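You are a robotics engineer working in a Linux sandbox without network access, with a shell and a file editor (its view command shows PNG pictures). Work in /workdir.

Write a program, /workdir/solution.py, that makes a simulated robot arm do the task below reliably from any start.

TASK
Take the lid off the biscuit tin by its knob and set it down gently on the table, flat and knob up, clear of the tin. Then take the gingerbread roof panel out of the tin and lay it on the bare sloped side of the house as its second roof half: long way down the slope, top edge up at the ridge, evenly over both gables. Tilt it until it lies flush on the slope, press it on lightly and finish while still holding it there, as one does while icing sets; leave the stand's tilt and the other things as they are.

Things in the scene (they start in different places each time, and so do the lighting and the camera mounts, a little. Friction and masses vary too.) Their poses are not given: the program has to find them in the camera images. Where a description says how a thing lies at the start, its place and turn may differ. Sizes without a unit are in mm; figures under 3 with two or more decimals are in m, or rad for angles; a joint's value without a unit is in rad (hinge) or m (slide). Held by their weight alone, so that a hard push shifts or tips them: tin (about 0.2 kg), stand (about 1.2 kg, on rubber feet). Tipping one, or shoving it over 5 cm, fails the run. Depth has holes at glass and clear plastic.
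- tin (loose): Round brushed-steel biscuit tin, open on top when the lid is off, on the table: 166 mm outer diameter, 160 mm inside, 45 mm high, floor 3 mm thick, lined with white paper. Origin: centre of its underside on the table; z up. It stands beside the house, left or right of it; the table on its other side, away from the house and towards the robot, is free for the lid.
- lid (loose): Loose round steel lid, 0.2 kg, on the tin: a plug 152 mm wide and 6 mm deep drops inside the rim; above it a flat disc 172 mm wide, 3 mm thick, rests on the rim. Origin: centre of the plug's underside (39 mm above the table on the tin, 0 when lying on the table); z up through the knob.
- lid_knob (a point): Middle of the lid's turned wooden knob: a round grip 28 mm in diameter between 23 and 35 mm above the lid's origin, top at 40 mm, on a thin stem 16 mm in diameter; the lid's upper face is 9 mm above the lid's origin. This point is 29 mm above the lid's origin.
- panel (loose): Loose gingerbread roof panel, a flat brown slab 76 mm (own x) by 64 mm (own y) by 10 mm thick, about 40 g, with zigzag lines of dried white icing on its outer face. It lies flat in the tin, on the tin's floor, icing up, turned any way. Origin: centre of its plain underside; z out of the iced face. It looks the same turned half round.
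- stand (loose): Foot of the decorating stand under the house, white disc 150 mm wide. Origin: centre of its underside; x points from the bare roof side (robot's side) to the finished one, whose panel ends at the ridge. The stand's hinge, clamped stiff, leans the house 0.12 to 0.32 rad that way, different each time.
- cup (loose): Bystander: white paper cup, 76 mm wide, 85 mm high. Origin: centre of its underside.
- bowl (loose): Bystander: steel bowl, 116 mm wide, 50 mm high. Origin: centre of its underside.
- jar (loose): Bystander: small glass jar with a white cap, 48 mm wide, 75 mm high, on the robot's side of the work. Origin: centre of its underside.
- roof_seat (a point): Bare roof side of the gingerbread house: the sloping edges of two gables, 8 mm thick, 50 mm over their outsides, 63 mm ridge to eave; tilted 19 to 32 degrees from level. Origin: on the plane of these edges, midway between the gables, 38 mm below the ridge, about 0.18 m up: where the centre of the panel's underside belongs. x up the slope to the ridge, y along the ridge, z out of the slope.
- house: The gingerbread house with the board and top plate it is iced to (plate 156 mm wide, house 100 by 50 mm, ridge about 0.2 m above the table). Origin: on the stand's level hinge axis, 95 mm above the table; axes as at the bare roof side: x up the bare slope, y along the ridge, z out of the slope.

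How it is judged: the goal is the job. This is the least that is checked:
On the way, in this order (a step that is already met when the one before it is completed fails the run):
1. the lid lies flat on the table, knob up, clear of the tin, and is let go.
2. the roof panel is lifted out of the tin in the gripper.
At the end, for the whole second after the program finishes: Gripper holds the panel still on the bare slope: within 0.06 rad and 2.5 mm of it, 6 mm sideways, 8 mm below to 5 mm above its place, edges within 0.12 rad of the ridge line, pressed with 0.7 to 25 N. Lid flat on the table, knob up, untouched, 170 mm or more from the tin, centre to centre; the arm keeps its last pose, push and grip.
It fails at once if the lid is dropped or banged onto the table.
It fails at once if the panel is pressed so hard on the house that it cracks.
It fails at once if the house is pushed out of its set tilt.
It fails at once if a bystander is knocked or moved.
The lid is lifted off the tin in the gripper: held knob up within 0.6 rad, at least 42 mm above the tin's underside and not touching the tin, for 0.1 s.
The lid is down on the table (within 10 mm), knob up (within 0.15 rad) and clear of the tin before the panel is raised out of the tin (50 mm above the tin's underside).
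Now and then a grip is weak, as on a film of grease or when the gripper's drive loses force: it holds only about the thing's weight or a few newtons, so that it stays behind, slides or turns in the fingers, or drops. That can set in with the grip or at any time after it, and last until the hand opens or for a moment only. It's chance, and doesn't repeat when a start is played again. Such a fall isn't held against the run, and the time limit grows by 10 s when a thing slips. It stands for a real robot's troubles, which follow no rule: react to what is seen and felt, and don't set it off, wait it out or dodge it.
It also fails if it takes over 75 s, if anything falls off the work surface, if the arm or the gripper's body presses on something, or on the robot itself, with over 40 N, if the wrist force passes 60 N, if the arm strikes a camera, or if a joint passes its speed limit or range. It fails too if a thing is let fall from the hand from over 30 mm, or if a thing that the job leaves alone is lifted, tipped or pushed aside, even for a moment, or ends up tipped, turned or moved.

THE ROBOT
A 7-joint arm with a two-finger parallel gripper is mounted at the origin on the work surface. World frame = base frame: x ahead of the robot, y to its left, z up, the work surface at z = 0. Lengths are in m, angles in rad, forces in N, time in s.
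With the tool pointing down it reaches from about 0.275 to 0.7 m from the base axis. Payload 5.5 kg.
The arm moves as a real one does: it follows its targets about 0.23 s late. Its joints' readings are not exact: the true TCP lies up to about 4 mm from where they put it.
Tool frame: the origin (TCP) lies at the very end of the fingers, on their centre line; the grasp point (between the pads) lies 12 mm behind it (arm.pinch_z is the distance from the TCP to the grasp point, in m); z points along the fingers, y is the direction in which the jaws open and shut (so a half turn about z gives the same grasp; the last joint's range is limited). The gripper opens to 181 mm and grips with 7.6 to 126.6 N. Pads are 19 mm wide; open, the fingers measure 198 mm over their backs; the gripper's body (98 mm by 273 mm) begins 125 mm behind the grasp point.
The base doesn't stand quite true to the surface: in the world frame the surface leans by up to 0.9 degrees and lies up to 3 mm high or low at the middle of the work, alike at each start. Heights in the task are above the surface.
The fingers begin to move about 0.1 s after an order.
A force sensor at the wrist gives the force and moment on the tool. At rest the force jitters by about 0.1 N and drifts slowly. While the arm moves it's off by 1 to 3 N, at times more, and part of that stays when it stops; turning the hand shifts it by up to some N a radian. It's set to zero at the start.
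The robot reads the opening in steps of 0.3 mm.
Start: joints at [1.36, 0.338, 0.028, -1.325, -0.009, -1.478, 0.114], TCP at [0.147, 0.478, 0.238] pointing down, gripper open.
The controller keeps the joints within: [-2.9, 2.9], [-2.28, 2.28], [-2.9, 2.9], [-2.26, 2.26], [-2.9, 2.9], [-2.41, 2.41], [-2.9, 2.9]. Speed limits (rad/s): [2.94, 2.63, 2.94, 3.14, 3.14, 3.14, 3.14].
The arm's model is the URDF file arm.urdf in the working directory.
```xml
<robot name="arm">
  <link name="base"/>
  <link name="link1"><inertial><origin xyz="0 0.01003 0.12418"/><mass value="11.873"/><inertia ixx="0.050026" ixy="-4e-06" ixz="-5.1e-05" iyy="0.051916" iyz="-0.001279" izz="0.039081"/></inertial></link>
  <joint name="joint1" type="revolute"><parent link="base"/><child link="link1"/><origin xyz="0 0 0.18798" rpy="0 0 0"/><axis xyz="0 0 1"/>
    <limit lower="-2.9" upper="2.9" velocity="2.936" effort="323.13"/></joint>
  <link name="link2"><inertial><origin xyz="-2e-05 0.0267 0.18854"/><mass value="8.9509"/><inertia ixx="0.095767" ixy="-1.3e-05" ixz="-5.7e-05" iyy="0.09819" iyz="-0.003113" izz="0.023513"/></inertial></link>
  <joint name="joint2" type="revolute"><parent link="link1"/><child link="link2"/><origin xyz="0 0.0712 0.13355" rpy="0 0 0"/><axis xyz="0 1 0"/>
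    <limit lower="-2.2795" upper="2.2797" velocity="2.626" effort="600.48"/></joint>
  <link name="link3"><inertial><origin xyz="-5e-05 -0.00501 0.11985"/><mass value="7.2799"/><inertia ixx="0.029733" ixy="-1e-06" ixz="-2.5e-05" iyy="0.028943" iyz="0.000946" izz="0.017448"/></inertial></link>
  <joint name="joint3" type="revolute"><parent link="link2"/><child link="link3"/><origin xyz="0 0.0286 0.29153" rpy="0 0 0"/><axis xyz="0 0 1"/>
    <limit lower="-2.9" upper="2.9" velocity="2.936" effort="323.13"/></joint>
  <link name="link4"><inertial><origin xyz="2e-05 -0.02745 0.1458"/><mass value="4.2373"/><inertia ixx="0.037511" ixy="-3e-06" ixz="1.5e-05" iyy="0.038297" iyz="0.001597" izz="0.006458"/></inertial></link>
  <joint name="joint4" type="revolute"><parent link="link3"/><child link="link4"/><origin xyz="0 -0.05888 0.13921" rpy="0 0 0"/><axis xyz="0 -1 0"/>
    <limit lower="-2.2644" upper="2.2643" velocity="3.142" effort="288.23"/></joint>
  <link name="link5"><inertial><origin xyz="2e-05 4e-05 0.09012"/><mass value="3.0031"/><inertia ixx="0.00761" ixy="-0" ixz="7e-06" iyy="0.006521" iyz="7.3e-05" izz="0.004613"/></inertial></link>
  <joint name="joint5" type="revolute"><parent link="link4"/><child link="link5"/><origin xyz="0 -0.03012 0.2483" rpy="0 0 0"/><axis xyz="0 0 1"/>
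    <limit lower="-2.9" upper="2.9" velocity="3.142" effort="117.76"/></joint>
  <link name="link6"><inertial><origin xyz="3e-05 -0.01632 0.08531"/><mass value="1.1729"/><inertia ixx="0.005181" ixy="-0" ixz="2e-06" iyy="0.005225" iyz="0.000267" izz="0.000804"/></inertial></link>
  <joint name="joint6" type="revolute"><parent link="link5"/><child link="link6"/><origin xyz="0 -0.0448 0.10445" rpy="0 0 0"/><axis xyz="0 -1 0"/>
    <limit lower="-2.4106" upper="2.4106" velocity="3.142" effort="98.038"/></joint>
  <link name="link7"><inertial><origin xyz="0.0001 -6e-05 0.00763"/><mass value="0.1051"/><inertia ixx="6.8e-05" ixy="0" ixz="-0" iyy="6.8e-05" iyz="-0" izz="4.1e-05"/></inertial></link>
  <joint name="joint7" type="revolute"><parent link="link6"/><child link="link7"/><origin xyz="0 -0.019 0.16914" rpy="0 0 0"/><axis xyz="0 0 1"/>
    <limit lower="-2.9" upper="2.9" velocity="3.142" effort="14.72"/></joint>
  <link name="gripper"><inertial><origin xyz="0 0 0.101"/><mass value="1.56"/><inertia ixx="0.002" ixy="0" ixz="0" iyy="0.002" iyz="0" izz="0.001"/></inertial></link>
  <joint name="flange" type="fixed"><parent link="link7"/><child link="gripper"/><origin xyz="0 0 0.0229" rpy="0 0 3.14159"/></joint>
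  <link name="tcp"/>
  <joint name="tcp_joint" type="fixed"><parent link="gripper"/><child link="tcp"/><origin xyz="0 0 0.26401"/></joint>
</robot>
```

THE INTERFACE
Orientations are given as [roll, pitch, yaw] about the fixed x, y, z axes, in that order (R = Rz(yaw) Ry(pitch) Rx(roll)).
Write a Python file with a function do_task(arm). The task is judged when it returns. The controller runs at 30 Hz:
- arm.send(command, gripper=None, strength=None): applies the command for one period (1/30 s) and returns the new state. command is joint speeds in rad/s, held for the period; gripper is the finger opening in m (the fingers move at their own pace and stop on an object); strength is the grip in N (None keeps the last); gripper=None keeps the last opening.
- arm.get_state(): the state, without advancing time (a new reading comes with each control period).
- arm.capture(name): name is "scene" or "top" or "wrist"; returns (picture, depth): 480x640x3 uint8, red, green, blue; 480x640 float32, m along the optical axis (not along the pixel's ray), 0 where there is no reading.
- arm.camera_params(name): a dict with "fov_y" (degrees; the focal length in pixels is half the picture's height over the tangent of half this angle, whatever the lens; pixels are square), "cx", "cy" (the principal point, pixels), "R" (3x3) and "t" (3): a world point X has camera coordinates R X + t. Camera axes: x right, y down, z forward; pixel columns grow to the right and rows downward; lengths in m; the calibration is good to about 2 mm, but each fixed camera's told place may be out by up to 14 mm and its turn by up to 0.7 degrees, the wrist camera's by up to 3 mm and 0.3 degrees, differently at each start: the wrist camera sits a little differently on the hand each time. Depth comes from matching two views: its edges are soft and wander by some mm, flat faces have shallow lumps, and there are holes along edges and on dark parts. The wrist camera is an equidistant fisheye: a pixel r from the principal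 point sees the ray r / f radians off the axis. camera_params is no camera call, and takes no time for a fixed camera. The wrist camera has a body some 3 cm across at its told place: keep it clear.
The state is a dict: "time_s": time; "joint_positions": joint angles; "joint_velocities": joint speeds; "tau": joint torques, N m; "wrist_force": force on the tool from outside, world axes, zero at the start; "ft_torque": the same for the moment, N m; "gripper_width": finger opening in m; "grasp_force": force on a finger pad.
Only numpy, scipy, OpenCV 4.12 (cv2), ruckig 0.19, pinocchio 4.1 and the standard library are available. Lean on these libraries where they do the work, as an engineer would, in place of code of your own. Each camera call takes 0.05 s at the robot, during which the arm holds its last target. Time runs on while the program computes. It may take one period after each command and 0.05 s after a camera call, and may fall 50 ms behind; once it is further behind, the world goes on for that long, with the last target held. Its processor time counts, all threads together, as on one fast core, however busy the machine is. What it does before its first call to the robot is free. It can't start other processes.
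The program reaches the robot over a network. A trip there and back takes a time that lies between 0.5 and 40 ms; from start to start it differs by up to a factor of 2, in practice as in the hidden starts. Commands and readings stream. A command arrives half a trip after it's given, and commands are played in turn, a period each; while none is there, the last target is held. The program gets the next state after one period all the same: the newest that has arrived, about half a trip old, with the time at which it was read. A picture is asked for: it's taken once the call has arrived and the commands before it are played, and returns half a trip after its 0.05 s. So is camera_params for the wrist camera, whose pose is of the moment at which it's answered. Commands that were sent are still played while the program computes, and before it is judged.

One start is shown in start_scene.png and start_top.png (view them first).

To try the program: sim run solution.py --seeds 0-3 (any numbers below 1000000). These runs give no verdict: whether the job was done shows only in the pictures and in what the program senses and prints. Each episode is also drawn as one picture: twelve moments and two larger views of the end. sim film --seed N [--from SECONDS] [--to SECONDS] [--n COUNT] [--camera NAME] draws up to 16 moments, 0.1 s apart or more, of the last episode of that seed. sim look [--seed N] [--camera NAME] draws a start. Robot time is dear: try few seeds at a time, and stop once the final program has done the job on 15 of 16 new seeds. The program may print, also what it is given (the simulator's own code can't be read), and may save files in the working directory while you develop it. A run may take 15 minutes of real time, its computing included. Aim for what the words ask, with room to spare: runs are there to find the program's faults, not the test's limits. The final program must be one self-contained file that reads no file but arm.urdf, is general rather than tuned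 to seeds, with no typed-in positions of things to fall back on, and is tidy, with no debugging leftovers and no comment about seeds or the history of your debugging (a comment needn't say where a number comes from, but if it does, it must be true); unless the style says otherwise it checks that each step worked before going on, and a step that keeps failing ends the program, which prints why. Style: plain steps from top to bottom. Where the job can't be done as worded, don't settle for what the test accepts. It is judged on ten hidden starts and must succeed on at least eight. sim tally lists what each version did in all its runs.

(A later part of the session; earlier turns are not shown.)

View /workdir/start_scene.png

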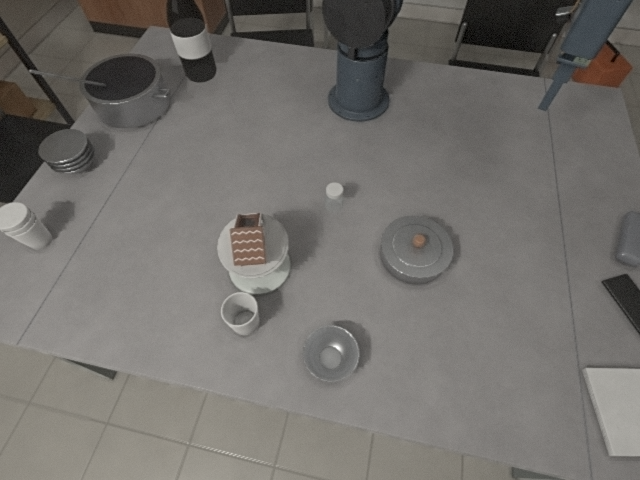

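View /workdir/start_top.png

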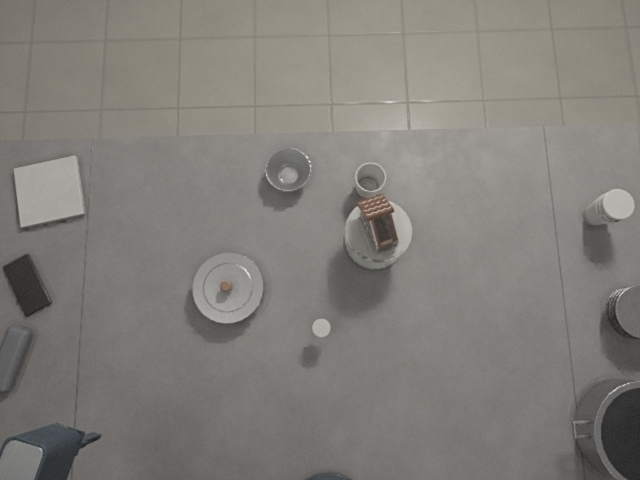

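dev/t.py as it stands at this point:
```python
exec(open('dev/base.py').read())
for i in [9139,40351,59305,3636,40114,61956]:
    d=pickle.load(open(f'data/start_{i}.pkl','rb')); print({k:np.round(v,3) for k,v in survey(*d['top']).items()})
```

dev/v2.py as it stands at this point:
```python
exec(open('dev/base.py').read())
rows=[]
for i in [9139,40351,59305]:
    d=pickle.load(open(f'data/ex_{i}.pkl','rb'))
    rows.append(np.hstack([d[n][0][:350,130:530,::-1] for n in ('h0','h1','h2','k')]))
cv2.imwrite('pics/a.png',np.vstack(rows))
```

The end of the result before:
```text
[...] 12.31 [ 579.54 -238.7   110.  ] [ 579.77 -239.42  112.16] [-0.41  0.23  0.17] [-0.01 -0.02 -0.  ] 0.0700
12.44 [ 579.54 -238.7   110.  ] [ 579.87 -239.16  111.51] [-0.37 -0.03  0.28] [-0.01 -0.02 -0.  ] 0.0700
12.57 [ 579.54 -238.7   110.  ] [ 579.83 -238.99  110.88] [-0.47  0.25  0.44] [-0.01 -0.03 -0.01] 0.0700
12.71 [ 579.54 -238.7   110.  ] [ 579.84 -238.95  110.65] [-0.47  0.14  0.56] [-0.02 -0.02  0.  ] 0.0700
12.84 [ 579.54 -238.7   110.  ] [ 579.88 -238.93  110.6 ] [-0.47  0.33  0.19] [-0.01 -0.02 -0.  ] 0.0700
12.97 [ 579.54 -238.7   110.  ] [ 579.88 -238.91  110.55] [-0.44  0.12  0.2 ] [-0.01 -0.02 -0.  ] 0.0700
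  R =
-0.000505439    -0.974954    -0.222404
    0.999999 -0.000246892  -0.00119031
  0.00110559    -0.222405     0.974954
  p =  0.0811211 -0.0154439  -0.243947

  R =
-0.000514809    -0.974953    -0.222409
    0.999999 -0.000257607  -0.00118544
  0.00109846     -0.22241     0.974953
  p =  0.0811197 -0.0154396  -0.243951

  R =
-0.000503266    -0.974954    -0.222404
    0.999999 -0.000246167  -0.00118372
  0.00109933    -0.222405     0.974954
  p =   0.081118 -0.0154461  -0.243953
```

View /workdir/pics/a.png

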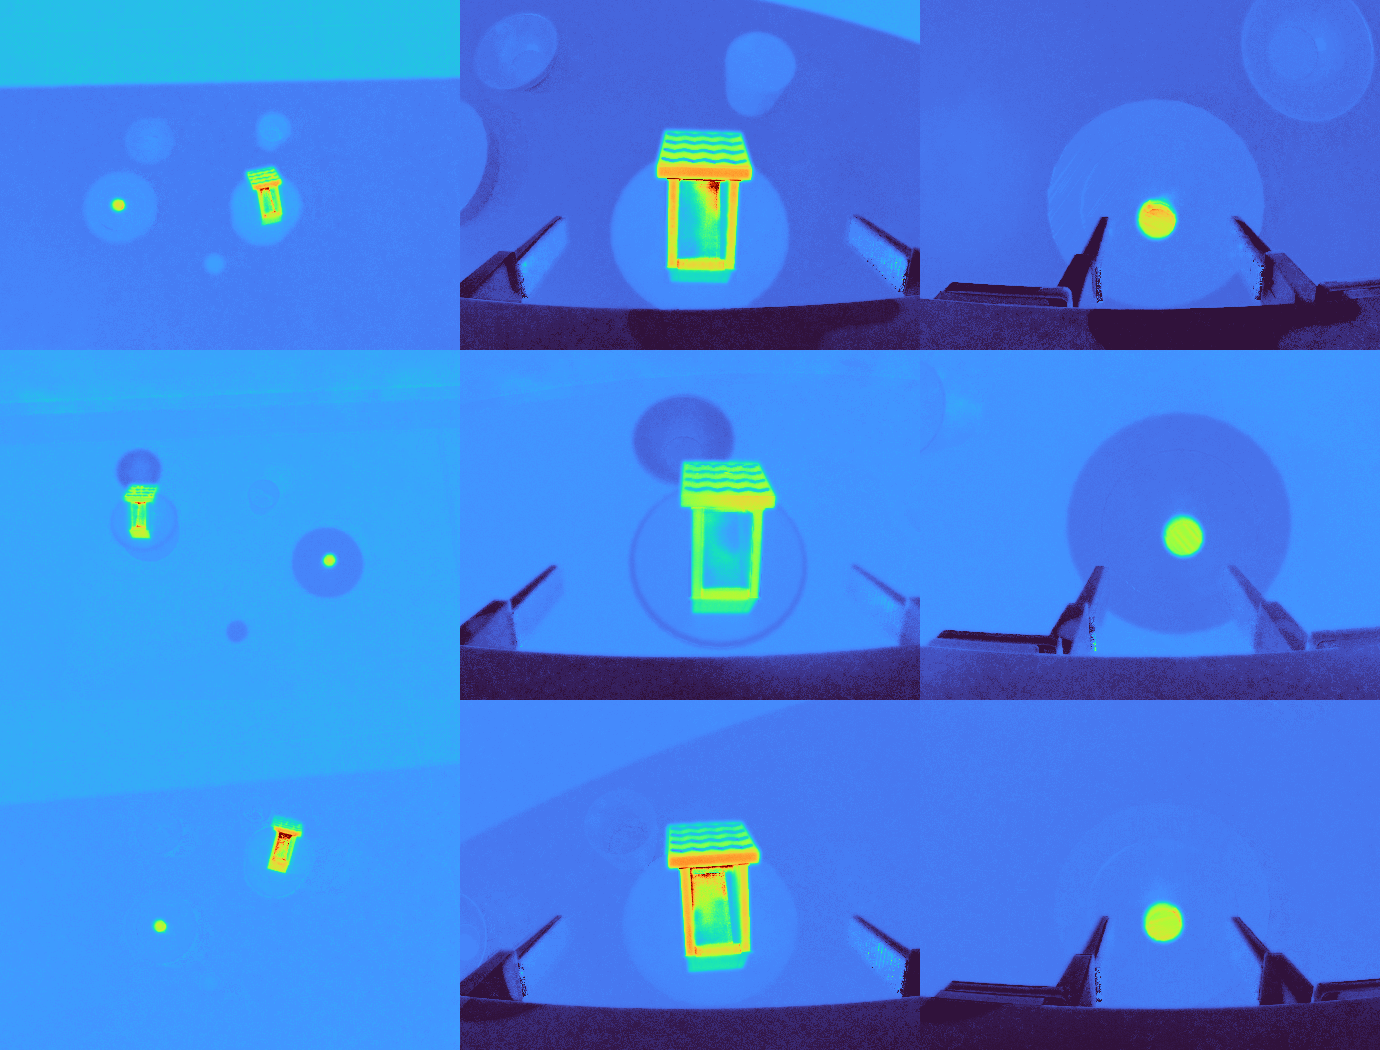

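```bash
cd /workdir; cat > solution.py <<'E'
"""Open the biscuit tin and hold the gingerbread roof panel on the house.

The top camera finds things roughly, the wrist camera measures them, and the
wrist force sensor ends every move that makes contact. Units: m, rad, N, s.
"""
import cv2
import numpy as np
import pinocchio as pin
import ruckig
from scipy import ndimage
from scipy.optimize import least_squares
from scipy.spatial import cKDTree

DT = 1 / 30
TRIES = 4
UP = np.array([0.0, 0.0, 1.0])

# The things. Heights on the lid are above the lid's origin.
TIN_RADIUS, TIN_INSIDE, TIN_HEIGHT, TIN_FLOOR = 0.083, 0.080, 0.045, 0.003
LID_RADIUS, LID_FACE, LID_ON_TIN = 0.086, 0.009, 0.039
KNOB_WIDTH, KNOB_MIDDLE = 0.028, 0.029
PANEL_LENGTH, PANEL_WIDTH, PANEL_THICK = 0.076, 0.064, 0.010
ROOF_PITCH = np.arccos(50 / 63)  # half the house's length over ridge to eave
SEAT_BELOW_RIDGE = 0.038

# How they are handled.
LID_GRIP, PANEL_GRIP = 40.0, 30.0
LID_DISTANCE = 0.22  # from the tin, centre to centre
PRESS = 5.0
TRAVEL_HEIGHT = 0.26  # clears the ridge
TRAVEL_TILT = 0.4  # the hand reaches that height over the work only when tilted
FACE_PIXEL = 0.0005


class Failure(Exception):
    """The job cannot go on."""


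class Retry(Exception):
    """A step did not work and may be tried again."""


# ---------------------------------------------------------------- geometry

MODEL = pin.buildModelFromUrdf("arm.urdf")
DATA = MODEL.createData()
TCP = MODEL.getFrameId("tcp")
MOVING = [0, 1, 3, 4, 5, 6]  # joint 3 stays put, which keeps the elbow up


def shift(x=0.0, y=0.0, z=0.0):
    return pin.SE3(np.eye(3), np.array([x, y, z], float))


def turn(roll=0.0, pitch=0.0, yaw=0.0):
    return pin.SE3(pin.rpy.rpyToMatrix(float(roll), float(pitch), float(yaw)), np.zeros(3))


FACING = turn(roll=np.pi)  # from a thing's axes to those of a hand pointing at it


def unit(v):
    return v / np.linalg.norm(v)


def angle(a, b):
    return np.arccos(np.clip(unit(a) @ unit(b), -1, 1))


def frame(origin, z, x):
    """The pose with this z axis whose x axis is nearest to x."""
    y = unit(np.cross(z, x))
    return pin.SE3(np.column_stack([np.cross(y, z), y, z]), np.array(origin, float))


def outward(point):
    return unit(np.array([point[0], point[1], 0.0]))


def hand_over(point, height, tilt=0.0):
    """The hand above a point, its camera on the side away from the base."""
    return frame([point[0], point[1], height], UP, outward(point)) * FACING * turn(pitch=tilt)


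def local(pose, points):
    return (points - pose.translation) @ pose.rotation


def fit_plane(points, tolerances):
    """A point and the upward normal of a plane, fitted with ever fewer outliers."""
    kept = points
    for tolerance in (*tolerances, np.inf):
        if len(kept) < 50:
            raise Retry("too few depth readings on a flat face")
        centre = kept.mean(axis=0)
        normal = np.linalg.eigh(np.cov(kept.T))[1][:, 0]
        kept = points[np.abs((points - centre) @ normal) < tolerance]
    return centre, normal * np.sign(normal[2])


def forward(q):
    pin.framesForwardKinematics(MODEL, DATA, q)
    return DATA.oMf[TCP].copy()


def inverse(pose, q):
    """The joint angles near q that put the TCP at a pose."""
    q = q.copy()
    for _ in range(20):
        now = forward(q)
        error = np.r_[pose.translation - now.translation, pin.log3(pose.rotation @ now.rotation.T)]
        if np.linalg.norm(error) < 1e-6 and np.all(np.abs(q) < MODEL.upperPositionLimit - 0.05):
            return q
        jacobian = pin.computeFrameJacobian(MODEL, DATA, q, TCP, pin.LOCAL_WORLD_ALIGNED)
        q[MOVING] += np.linalg.solve(jacobian[:, MOVING], error)
    raise Failure(f"the arm cannot reach {pose.translation.round(3)}")


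# ---------------------------------------------------------------- motion

class Robot:
    """Straight moves, moves to contact and the gripper, on top of joint speed commands."""

    def __init__(self, arm):
        self.arm = arm
        self.state = arm.get_state()
        self.q = np.array(self.state["joint_positions"])
        self.held = None  # name and width of the thing in the fingers

    @property
    def target(self):
        return forward(self.q)

    @property
    def pose(self):
        return forward(np.array(self.state["joint_positions"]))

    def step(self, pose=None, **gripper):
        q = self.q if pose is None else inverse(pose, self.q)
        self.state = self.arm.send((q - self.q) / DT, **gripper)
        self.q = q

    def wait(self, seconds):
        """Hold the target; return the mean wrist force."""
        forces = []
        for _ in range(round(seconds / DT)):
            self.step()
            forces.append(self.state["wrist_force"])
        return np.mean(forces, axis=0)

    def settle(self, tolerance=0.0015):
        """Let the arm catch up with its target."""
        self.wait(0.2)
        for _ in range(30):
            near = np.linalg.norm(self.pose.translation - self.target.translation) < tolerance
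            if near and np.abs(self.state["joint_velocities"]).max() < 0.015:
                return
            self.step()

    def lost_grip(self):
        return self.held is not None and self.state["gripper_width"] < self.held[1] - 0.005

    def move(self, goal, speed=0.4, acceleration=0.9):
        """Move in a straight line; brake if the held thing leaves the fingers."""
        start = self.target
        travel = goal.translation - start.translation
        spin = pin.log3(goal.rotation @ start.rotation.T)

        def along(share):
            return pin.SE3(pin.exp3(share * spin) @ start.rotation, start.translation + share * travel)

        path = [self.q]
        for share in np.linspace(0, 1, 17)[1:]:
            path.append(inverse(along(share), path[-1]))
        # A radian of the fastest joint counts as 0.25 m, which bounds the joint speeds too.
        length = max(np.linalg.norm(travel), 0.25 * 16 * np.abs(np.diff(path, axis=0)).max(), 1e-4)

        planner, wish, result = ruckig.Ruckig(1, DT), ruckig.InputParameter(1), ruckig.OutputParameter(1)
        wish.current_position, wish.target_position = [0.0], [length]
        wish.max_velocity, wish.max_acceleration, wish.max_jerk = [speed], [acceleration], [6 * acceleration]
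        status = ruckig.Result.Working
        while status == ruckig.Result.Working:
            if self.lost_grip():
                wish.control_interface = ruckig.ControlInterface.Velocity
            status = planner.update(wish, result)
            result.pass_to_input(wish)
            self.step(along(result.new_position[0] / length))
        if self.lost_grip():
            raise Retry(f"the {self.held[0]} slipped out of the fingers")

    def touch(self, direction, reach, force, speed):
        """Creep from rest until something pushes back. Return whether it did, and the force at rest."""
        rest = self.wait(0.2)
        start, pushes = self.target, []
        for gone in np.arange(0, reach, speed * DT):
            self.step(shift(*direction * gone) * start)
            pushes.append((rest - self.state["wrist_force"]) @ direction)
            if min(pushes[-2:]) > force:
                lead = (self.target.translation - self.pose.translation) @ direction
                for _ in range(2):
                    self.step(shift(*direction * -lead / 2) * self.target)
                return True, rest
        self.wait(0.2)
        return (rest - self.wait(0.1)) @ direction > force, rest

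    def open(self, width):
        self.held = None
        self.step(gripper=width)
        for _ in range(30):
            if abs(self.state["gripper_width"] - width) < 0.002:
                return
            self.step()

    def grip(self, name, width, strength):
        self.step(gripper=0.0, strength=strength)
        self.wait(0.6)
        found = self.state["gripper_width"]
        if abs(found - width) > 0.004:
            self.open(max(found, width) + 0.012)
            raise Retry(f"the fingers closed to {found * 1000:.0f} mm on the {name}")
        self.held = name, found


# ---------------------------------------------------------------- vision

class View:
    """One picture, with each pixel's ray and point in the world frame."""

    def __init__(self, arm, name):
        picture, depth = arm.capture(name)
        params = arm.camera_params(name)
        rotation = np.array(params["R"])
        self.camera = pin.SE3(rotation, np.array(params["t"])).inverse()
        self.focal = depth.shape[0] / 2 / np.tan(np.radians(params["fov_y"]) / 2)
        self.principal = np.array([params["cx"], params["cy"]])
        x, y = np.meshgrid(np.float32((np.arange(depth.shape[1]) - params["cx"]) / self.focal),
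                           np.float32((np.arange(depth.shape[0]) - params["cy"]) / self.focal))
        if name == "wrist":
            off_axis = np.sqrt(x * x + y * y) + 1e-9
            stretch = np.tan(off_axis) / off_axis
            x, y = x * stretch, y * stretch
        self.rays = cv2.transform(cv2.merge([x, y, np.ones_like(x)]), rotation.T)
        self.points = self.rays * depth[..., None] + np.float32(self.camera.translation)
        self.valid = depth > 0
        self.grey = cv2.cvtColor(picture, cv2.COLOR_RGB2GRAY)
        red, green, _ = cv2.split(cv2.blur(np.float32(picture), (3, 3)))
        redness = (red - green) / (red + green + 10)
        on_table = self.valid & (np.abs(self.points[..., 2]) < 0.06)
        self.brown = redness > np.median(redness[on_table][::10]) + 0.055

    def on_plane(self, mask, point, normal):
        """Where the rays of these pixels meet a plane; truer at edges than depth is."""
        rays, eye = self.rays[mask], self.camera.translation
        return eye + rays * ((point - eye) @ normal / (rays @ normal))[:, None]

    def brown_patches(self, seat):
        """Mask, centre and width of each brown patch at table to roof height, other than the house."""
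        brown = self.brown.copy()
        brown[self.brown] = ~(in_house(seat, self.points[self.brown]) & self.valid[self.brown])
        closed = cv2.morphologyEx(np.uint8(brown), cv2.MORPH_CLOSE, np.ones((3, 3), np.uint8))
        closed = cv2.morphologyEx(closed, cv2.MORPH_OPEN, np.ones((3, 3), np.uint8))
        for outline in cv2.findContours(closed, cv2.RETR_EXTERNAL, cv2.CHAIN_APPROX_SIMPLE)[0]:
            if cv2.contourArea(outline) < 40:
                continue
            mask = cv2.fillConvexPoly(np.zeros_like(closed), cv2.convexHull(outline), 1) > 0
            seen = self.points[mask & self.valid]
            if len(seen) < 30:
                continue
            centre = np.median(seen, axis=0)
            if -0.03 < centre[2] < 0.22:
                across = self.on_plane(mask, centre, unit(centre - self.camera.translation))
                yield mask, centre, 4 * np.sqrt(np.linalg.eigvalsh(np.cov(across.T))[-1])

    def face(self, panel, x_range, y_range):
        """A wrist picture's look at part of the panel's iced face, as if from straight above."""
        x, y = np.meshgrid(np.arange(*x_range, FACE_PIXEL), np.arange(*y_range, FACE_PIXEL))
        seen = local(panel.inverse() * self.camera, np.dstack([x, y, np.full_like(x, PANEL_THICK)]))
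        radius = np.linalg.norm(seen[..., :2], axis=2, keepdims=True) + 1e-9
        pixels = self.principal + self.focal * np.arctan2(radius, seen[..., 2:]) * seen[..., :2] / radius
        return cv2.remap(self.grey, np.float32(pixels), None, cv2.INTER_LINEAR)


def grow(mask, pixels):
    return cv2.dilate(np.uint8(mask), np.ones((2 * pixels + 1,) * 2, np.uint8)) > 0


def survey(view):
    """From the top camera: the knob, a rough roof seat, and the points of all that stands on the table."""
    points = view.points
    work = view.valid & (points[..., 0] > 0.1) & (np.hypot(points[..., 0], points[..., 1]) < 0.9)
    centre, normal = fit_plane(points[work & (np.abs(points[..., 2]) < 0.04)][::40], (0.015, 0.008, 0.005))
    points[..., 2] = (points - centre) @ normal
    standing = work & (points[..., 2] > 0.025)
    labels, _ = ndimage.label(standing)
    knob = seat = None
    for label in np.flatnonzero(np.bincount(labels.ravel()) > 1000)[1:]:
        thing, brown = points[labels == label], points[(labels == label) & view.brown]
        if len(brown) < 20:
            continue
        middle = np.median(brown, axis=0)
        distance = np.linalg.norm((thing - middle)[:, :2], axis=1)
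        around = thing[(distance > 0.04) & (distance < 0.07), 2]
        if len(around) < 500:
            continue
        roof = brown[brown[:, 2] > 0.15]
        if 0.055 < middle[2] < 0.095 and np.mean(np.abs(around - LID_ON_TIN - LID_FACE) < 0.012) > 0.8:
            knob = middle
        elif len(roof) > 100 and middle[2] < 0.22 and 0.09 < np.median(around) < 0.16:
            (x, y), (side_a, side_b), degrees = cv2.minAreaRect(roof[:, :2] * 1000)
            yaw = np.radians((degrees + (side_b > side_a) * 90 + 90) % 180 - 90)
            seat = (shift(x / 1000, y / 1000, np.median(roof[:, 2])) * turn(yaw=yaw)
                    * shift(x=-0.02) * turn(pitch=-TRAVEL_TILT))
    if knob is None or seat is None:
        raise Retry(f"the top camera does not show the {'lid' if knob is None else 'house'}")
    return knob, seat, points[~grow(~(work & (points[..., 2] > 0.012)), 1)][::3]


def measure_seat(view, guess):
    """The roof seat. The wide plate gives the lean; the two slopes give the ridge."""
    offset = view.points - np.float32(guess.translation)
    near = view.valid & (np.hypot(offset[..., 0], offset[..., 1]) < 0.09) & (np.abs(offset[..., 2] + 0.02) < 0.06)
    plate = near & ~grow(view.brown, 20) & (np.hypot(offset[..., 0], offset[..., 1]) < 0.07)
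    base, upright = fit_plane(view.points[plate], (0.01, 0.005, 0.003, 0.002))
    house = frame(base, upright, guess.rotation[:, 0])

    solid = cv2.morphologyEx(np.uint8(view.brown), cv2.MORPH_CLOSE, np.ones((5, 5), np.uint8)) > 0
    points = local(house, view.points[near & ~grow(~solid, 3) & view.brown])
    if len(points) < 500:
        raise Retry("the wrist camera does not show the house")
    top = np.percentile(points[:, 2], 98)
    house = house * shift(*np.median(points[points[:, 2] > top - 0.003], axis=0)) * shift(-0.005, 0, -0.005)
    points = view.points[near & ~grow(~solid, 3) & view.brown][::2]

    def moved(change):
        return house * shift(change[0], 0, change[1]) * turn(yaw=change[2])

    def over_roof(change, points):
        x, _, z = local(moved(change), points).T
        return z * np.cos(ROOF_PITCH) + np.abs(x) * np.sin(ROOF_PITCH) - PANEL_THICK * (x > 0)

    for tolerance in (0.006, 0.003, 0.002):
        x = local(house, points)[:, 0]
        slopes = ((x > -0.042) & (x < -0.008)) | ((x > 0.012) & (x < 0.05))
        roof = points[slopes & (np.abs(over_roof(np.zeros(3), points)) < tolerance)]
        if len(roof) < 200:
            raise Retry("the roof's slopes cannot be made out")
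        house = moved(least_squares(over_roof, np.zeros(3), args=(roof,), method="lm").x)

    finished = house * turn(pitch=ROOF_PITCH) * shift(z=PANEL_THICK)
    x, y, _ = local(finished, view.on_plane(solid, finished.translation, finished.rotation[:, 2])).T
    sides = np.percentile(y[(x > 0.003) & (x < 0.04) & (np.abs(y) < 0.05)], [2, 98])
    if abs(sides[1] - sides[0] - 0.96 * PANEL_WIDTH) > 0.006:
        raise Retry("the finished roof panel's outline is unclear")
    return house * shift(y=sides.mean()) * turn(pitch=-ROOF_PITCH) * shift(x=-SEAT_BELOW_RIDGE)


def in_house(seat, points):
    x, y, z = local(seat * shift(x=SEAT_BELOW_RIDGE) * turn(pitch=ROOF_PITCH), points).T
    under_roof = z * np.cos(ROOF_PITCH) + np.abs(x) * np.sin(ROOF_PITCH) < 0.004 + PANEL_THICK * (x > 0)
    return under_roof & (x > -0.056) & (x < 0.075) & (np.abs(y) < np.where(x > -0.005, 0.038, 0.03)) & (z > -0.09)


def nearest_patch(view, seat, guess, width, within):
    """Mask and centre of the brown patch of about this width that is nearest to a guess, or None."""
    found = [(mask, centre) for mask, centre, size in view.brown_patches(seat)
             if 0.7 < size / width < 1.45 and np.linalg.norm((centre - guess)[:2]) < within]
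    return min(found, key=lambda patch: np.linalg.norm((patch[1] - guess)[:2]), default=None)


def lid_face(view, knob):
    """The plane of the lid's upper face around its knob."""
    points = view.points[::2, ::2][view.valid[::2, ::2]]
    distance = np.linalg.norm(points - knob, axis=1)
    ring = (distance > 0.035) & (distance < 0.07) & (points[:, 2] < knob[2] + 0.005)
    return fit_plane(points[ring], (0.01, 0.005, 0.003, 0.002))


def measure_lid(view, seat, guess):
    patch = nearest_patch(view, seat, guess, KNOB_WIDTH, 0.06)
    if patch is None:
        raise Retry("the wrist camera does not show the knob")
    mask, centre = patch
    point, normal = lid_face(view, centre)
    knob = view.on_plane(mask, point + (KNOB_MIDDLE - LID_FACE) * normal, normal).mean(axis=0)
    return frame(knob - KNOB_MIDDLE * normal, normal, outward(knob))


def measure_panel(view, seat, guess, heading):
    """The pose of the panel where it lies, with its x axis on the side of a heading."""
    patch = nearest_patch(view, seat, guess, PANEL_LENGTH, 0.08)
    if patch is None:
        raise Retry("the wrist camera does not show the panel")
    mask = patch[0]
    point, normal = fit_plane(view.points[~grow(~mask, 8) & view.valid], (0.004, 0.002))
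    panel = frame(point - PANEL_THICK * normal, normal, heading)
    top, bottom = view.on_plane(mask, point, normal), view.on_plane(mask, panel.translation, normal)
    _, (side_a, side_b), degrees = cv2.minAreaRect(np.float32(local(panel, top)[:, :2] * 1000))
    panel = panel * turn(yaw=np.radians((degrees + (side_b > side_a) * 90 + 90) % 180 - 90))
    # Each side of the outline is an edge of the top face or of the underside, whichever lies further in.
    top, bottom = local(panel, top)[:, :2], local(panel, bottom)[:, :2]
    low, high = np.maximum(top.min(axis=0), bottom.min(axis=0)), np.minimum(top.max(axis=0), bottom.max(axis=0))
    if np.abs(high - low - (PANEL_LENGTH, PANEL_WIDTH)).max() > 0.006:
        raise Retry(f"the panel's outline measures {np.round((high - low) * 1000)} mm")
    return panel * shift(*(low + high) / 2)


def icing_picture(view, panel, margin=0.0):
    """The part of the iced face that the wrist camera still sees when the panel is held."""
    return view.face(panel, (-0.018 - margin, 0.036 + margin), (-0.022 - margin, 0.022 + margin))


def track_panel(view, guess, icing):
    """The pose of the held panel: its plane from depth, its place in that plane from the icing."""
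    points = view.points[grow(view.brown, 2) & view.valid]
    x, y, z = local(guess, points).T
    middle = (np.abs(x) < 0.028) & (np.abs(y) < 0.022) & (np.abs(z - PANEL_THICK) < 0.015)
    point, normal = fit_plane(points[middle], (0.004, 0.002))
    origin = guess.translation + ((point - guess.translation) @ normal - PANEL_THICK) * normal
    panel = frame(origin, normal, guess.rotation[:, 0])
    margin = 0.008
    scores = cv2.matchTemplate(icing_picture(view, panel, margin), icing, cv2.TM_CCOEFF_NORMED)
    _, score, _, where = cv2.minMaxLoc(scores)
    if score < 0.6:
        raise Retry("the panel has shifted far in the fingers")
    return panel * shift(*np.array(where) * FACE_PIXEL - margin)


# ---------------------------------------------------------------- steps

def attempt(what, step, *args):
    """Run a step until it works, a few times at most."""
    for _ in range(TRIES):
        try:
            return step(*args)
        except Retry as trouble:
            reason = trouble
            print(f"{what}: {reason}")
    raise Failure(f"{what} failed {TRIES} times, last because {reason}")


def look(robot, pose):
    robot.move(pose)
    robot.settle()
    return View(robot.arm, "wrist")


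def rise(robot, height):
    robot.move(shift(z=max(0.0, height - robot.target.translation[2])) * robot.target)


def find_fallen(robot, seat, name, width):
    """Draw the hand back and look for a thing that has left it."""
    last = robot.pose.translation
    rise(robot, 0.11)
    back = last - 0.1 * outward(last)
    robot.move(hand_over(back, max(0.2, last[2]), TRAVEL_TILT / 2))
    robot.open(0.1)
    robot.settle()
    for camera in ("wrist", "scene", "top"):
        patch = nearest_patch(View(robot.arm, camera), seat, last, width, 0.3)
        if patch is not None:
            return patch[1]
    raise Failure(f"the {name} fell and no camera shows it")


def choose_lid_spot(tin, seat, obstacles):
    """A free spot beyond the tin from the house and towards the robot, with a free way there."""
    wanted = unit(unit((tin - seat.translation)[:2]) - unit(tin[:2]))
    others = obstacles[np.linalg.norm((obstacles - tin)[:, :2], axis=1) > LID_RADIUS + 0.015]
    low, tall = cKDTree(others[:, :2]), cKDTree(others[others[:, 2] > 0.12, :2])

    def room(spot):
        for_lid = low.query(np.linspace(tin[:2], spot, 7)[2:])[0].min() - LID_RADIUS
        for_hand = tall.query(spot)[0] - 0.15
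        return min(for_lid, for_hand)

    headings = np.arctan2(wanted[1], wanted[0]) + np.linspace(-1, 1, 21)
    spots = tin[:2] + LID_DISTANCE * np.column_stack([np.cos(headings), np.sin(headings)])
    spots = [spot for spot in spots if 0.32 < np.linalg.norm(spot) < 0.68 and room(spot) > 0.015]
    if not spots:
        raise Failure("there is no free spot for the lid")
    return max(spots, key=lambda spot: min(room(spot), 0.06) + 0.1 * (spot - tin[:2]) @ wanted)


def lid_in_hand(robot):
    """The lid's pose in the tool frame."""
    robot.settle(0.003)
    view, hand = View(robot.arm, "wrist"), robot.pose
    knob = (hand * shift(z=-robot.arm.pinch_z)).translation
    point, normal = lid_face(view, knob)
    origin = knob + ((point - knob) @ normal - LID_FACE) * normal
    return hand.inverse() * frame(origin, normal, hand.rotation[:, 0])


def carry_lid(robot, lid, place):
    grasp = lid * shift(z=KNOB_MIDDLE) * FACING * shift(z=robot.arm.pinch_z)
    robot.move(grasp * shift(z=-0.035))
    robot.move(grasp, 0.08, 0.3)
    robot.settle()
    robot.grip("lid", KNOB_WIDTH, LID_GRIP)
    lift = place.translation[2] + TIN_HEIGHT + 0.022 - lid.translation[2]
    robot.move(shift(z=lift + LID_RADIUS * angle(lid.rotation[:, 2], UP)) * grasp, 0.08, 0.3)
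    robot.move(place * shift(z=TIN_HEIGHT + 0.022) * lid_in_hand(robot).inverse(), 0.25, 0.6)
    robot.move(place * shift(z=0.025) * lid.inverse() * grasp, 0.12, 0.5)
    robot.move(place * shift(z=0.007) * lid_in_hand(robot).inverse(), 0.04, 0.3)
    robot.settle()
    if not robot.touch(-UP, 0.016, 2.5, 0.008)[0]:
        print("moving the lid: the table was reached but not felt")


def remove_lid(robot, seat, lid, tin, place):
    """Set the lid down at its place, and again from wherever it is until it is seen lying well."""
    for _ in range(TRIES):
        guess = place.translation
        try:
            carry_lid(robot, lid, place)
        except Retry as trouble:
            print(f"moving the lid: {trouble}")
            if robot.held and not robot.lost_grip():
                raise Failure("the lid is in the hand but cannot be seen")
            robot.open(0.06)
            guess = find_fallen(robot, seat, "lid", KNOB_WIDTH)
        robot.open(0.06)
        rise(robot, 0.085)
        pose = hand_over(guess, max(0.085, guess[2] + 0.04))
        lid = attempt("finding the lid", lambda: measure_lid(look(robot, pose), seat, guess))
        x, y, z = local(tin, lid.translation)
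        if np.hypot(x, y) > LID_DISTANCE - 0.025 and abs(z) < 0.008 and angle(lid.rotation[:, 2], UP) < 0.06:
            return lid
    raise Failure("the lid could not be set down flat and clear of the tin")


def pick_panel(robot, seat, tin, guess):
    """Grip the panel across its width and lift it. Return its pose in the tool frame, and its icing."""
    rise(robot, 0.085)
    robot.step(gripper=0.12)
    pose = hand_over(guess - 0.04 * outward(guess), max(0.1, guess[2] + 0.08))
    view = look(robot, pose)
    panel = measure_panel(view, seat, guess, outward(guess))
    icing = icing_picture(view, panel)

    grasp = panel * FACING
    robot.step(gripper=PANEL_WIDTH + 0.016)
    robot.move(grasp * shift(z=-0.06))
    robot.settle(0.003)
    robot.move(grasp * shift(z=-0.016), 0.1, 0.4)
    robot.settle()
    if not robot.touch(grasp.rotation[:, 2], 0.023, 2.5, 0.01)[0] or local(panel, robot.pose.translation)[2] > 0.006:
        raise Retry("the fingertips did not come down beside the panel")
    robot.move(robot.target * shift(z=-0.0012))
    robot.wait(0.2)
    robot.grip("panel", PANEL_WIDTH, PANEL_GRIP)
    in_hand = robot.pose.inverse() * panel
    robot.move(shift(z=0.075) * robot.target, 0.15, 0.5)
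    return in_hand, icing


def panel_in_hand(robot, in_hand, icing):
    view, hand = View(robot.arm, "wrist"), robot.pose
    return hand.inverse() * track_panel(view, hand * in_hand, icing)


def lay_panel(robot, seat, in_hand, icing):
    """Bring the panel over the slope, lower it flush, press it on and check how it lies."""
    inward = -seat.rotation[:, 2]
    robot.move(hand_over(robot.target.translation, TRAVEL_HEIGHT, TRAVEL_TILT))
    robot.move(seat * shift(z=0.07) * in_hand.inverse())
    robot.move(seat * shift(z=0.02) * in_hand.inverse(), 0.12, 0.4)
    robot.settle()
    in_hand = panel_in_hand(robot, in_hand, icing)
    robot.move(seat * shift(x=-0.001, z=0.005) * in_hand.inverse(), 0.04, 0.2)
    robot.settle(0.001)
    _, rest = robot.touch(inward, 0.009, 2.0, 0.004)
    for _ in range(60):
        push = (rest - robot.state["wrist_force"]) @ inward
        robot.step(shift(*inward * np.clip(0.0001 * (PRESS - push), -0.002, 0.002) * DT) * robot.target)
    in_hand = panel_in_hand(robot, in_hand, icing)
    error = seat.inverse() * robot.pose * in_hand
    print(error.translation * 1000, pin.log3(error.rotation), push)


def do_task(arm):
    robot = Robot(arm)
    try:
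        knob, rough_seat, obstacles = attempt("surveying the table", lambda: survey(View(arm, "top")))

        pose = rough_seat * shift(z=0.075) * FACING
        robot.move(hand_over(robot.target.translation, TRAVEL_HEIGHT))
        seat = attempt("measuring the roof", lambda: measure_seat(look(robot, pose), rough_seat))
        pose = seat * shift(x=0.005, z=0.06) * FACING
        seat = attempt("measuring the roof", lambda: measure_seat(look(robot, pose), seat))

        robot.step(gripper=0.06)
        robot.move(hand_over(knob, TRAVEL_HEIGHT, TRAVEL_TILT))
        pose = hand_over(knob - 0.01 * outward(knob), 0.11)
        lid = attempt("finding the lid", lambda: measure_lid(look(robot, pose), seat, knob))
        tin = lid * shift(z=-LID_ON_TIN)
        obstacles[:, :2] += (tin.translation - knob)[:2]
        spot = choose_lid_spot(tin.translation, seat, obstacles)
        x, y, _ = local(tin, np.r_[spot, 0.0])
        place = frame((tin * shift(x, y)).translation, tin.rotation[:, 2], outward(spot))
        remove_lid(robot, seat, lid, tin, place)

        in_hand, icing = pick_panel(robot, seat, tin, tin.translation)
        lay_panel(robot, seat, in_hand, icing)
    except Failure as failure:
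        print(f"Stopped: {failure}")
E
cat > dev/off.py <<'E'
import sys; sys.path.insert(0,'.'); sys.dont_write_bytecode=True
from solution import *
import pickle,time
np.set_printoptions(precision=4,suppress=True,linewidth=170)
class Fake:
    def __init__(s,c): s.c=c
    def capture(s,n): return s.c[0],s.c[1]
    def camera_params(s,n): return s.c[2]
def V(c,n='wrist'): return View(Fake(c),n)
def proj(v,X):
    s=local(v.camera,X); r=np.linalg.norm(s[:,:2],axis=1,keepdims=True)
    return v.principal+v.focal*np.arctan2(r,s[:,2:])*s[:,:2]/r
def overlay(c,polys,k=3,box=(130,350,220,440)):
    v=V(c); im=cv2.resize(c[0][box[0]:box[1],box[2]:box[3],::-1],None,fx=k,fy=k,interpolation=cv2.INTER_CUBIC)
    for T,pts in polys:
        pts=np.array(pts,float)/1000; pts=np.vstack([np.linspace(a,b,8) for a,b in zip(pts,np.roll(pts,-1,0))])
        u=(proj(v,pts@T.rotation.T+T.translation)-[box[2],box[0]]+.5)*k-.5
        cv2.polylines(im,[np.int32(u*16)],True,(0,255,0),1,cv2.LINE_AA,4)
    return im
def rect(x0,x1,y,z): return [(x0,-y,z),(x1,-y,z),(x1,y,z),(x0,y,z)]
def housepolys(s):
    f=s*shift(x=.038)*turn(pitch=2*ROOF_PITCH)
    return [(s,rect(-25,38,25,0)),(s,rect(-25,38,17,0)),(f,rect(0,76,32,10)),(f,[(0,-32,0),(0,32,0),(0,32,10),(0,-32,10)])]
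E
cat > dev/t.py <<'E'
exec(open('dev/off.py').read())
for i in [9139,40351,59305,3636,40114,61956]:
    d=pickle.load(open(f'data/start_{i}.pkl','rb')); t=time.time(); k,s,o=survey(V(d['top'],'top')); print(k,s.translation,pin.rpy.matrixToRpy(s.rotation),choose_lid_spot(k,s,o),time.time()-t)
rows=[]
for i in [9139,40351,59305]:
    d=pickle.load(open(f'data/ex_{i}.pkl','rb')); k,g,o=survey(V(d['top'],'top')); r=[]
    for v in ('h0','h1','h2'):
        t=time.time()
        try: s=measure_seat(V(d[v]),g)
        except Exception as e: print(e)
        print(i,v,s.translation,pin.rpy.matrixToRpy(s.rotation),time.time()-t); r.append(overlay(d[v],housepolys(s)))
    l=measure_lid(V(d['k']),s,k); print(l.translation,l.rotation[:,2])
    rows.append(np.hstack(r))
cv2.imwrite('pics/a.png',np.vstack(rows))
E
python3 dev/t.py
```

View /workdir/pics/a.png

```text
[0.6228 0.2295 0.0732] [ 0.5986 -0.11    0.178 ] [ 0.     -0.4     0.1665] [0.5122 0.4197] 0.038550376892089844
[ 0.5792 -0.2394  0.0749] [0.6759 0.2014 0.1833] [ 0.     -0.4    -0.1942] [ 0.3842 -0.3413] 0.02918386459350586
[0.5837 0.1457 0.0724] [ 0.705  -0.1541  0.1761] [ 0.     -0.4    -0.2458] [0.4782 0.3388] 0.02388763427734375
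[ 0.6157 -0.2111  0.0741] [0.638  0.0644 0.1765] [ 0.     -0.4    -0.2252] [ 0.4316 -0.3317] 0.025780200958251953
[0.6237 0.0837 0.0721] [ 0.6692 -0.2293  0.171 ] [ 0.     -0.4    -0.2434] [0.478  0.2485] 0.024834156036376953
[ 0.652  -0.199   0.0727] [0.6719 0.1599 0.175 ] [ 0.     -0.4    -0.3476] [ 0.4716 -0.325 ] 0.02544403076171875
9139 h0 [ 0.5865 -0.11    0.1902] [-0.0124 -0.4323  0.1847] 0.023273229598999023
9139 h1 [ 0.5861 -0.1111  0.1898] [-0.0111 -0.4294  0.1951] 0.020926713943481445
the roof's slopes cannot be made out
9139 h2 [ 0.5861 -0.1111  0.1898] [-0.0111 -0.4294  0.1951] 0.019716739654541016
[0.6142 0.234  0.0398] [0.0028 0.0077 1.    ]
40351 h0 [0.6803 0.1852 0.183 ] [-0.0076 -0.4698 -0.0991] 0.015270471572875977
40351 h1 [0.6806 0.184  0.1833] [-0.0118 -0.4652 -0.0783] 0.016727447509765625
the roof's slopes cannot be made out
40351 h2 [0.6806 0.184  0.1833] [-0.0118 -0.4652 -0.0783] 0.017917394638061523
[ 0.5937 -0.2563  0.0465] [-0.0023  0.0106  0.9999]
59305 h0 [ 0.6973 -0.1457  0.1875] [-0.0057 -0.4288 -0.3483] 0.014702320098876953
59305 h1 [ 0.697  -0.1466  0.1877] [-0.0057 -0.4194 -0.3419] 0.015434980392456055
the roof's slopes cannot be made out
59305 h2 [ 0.697  -0.1466  0.1877] [-0.0057 -0.4194 -0.3419] 0.014972448348999023
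[0.5739 0.146  0.039 ] [-0.0008  0.0117  0.9999]
```

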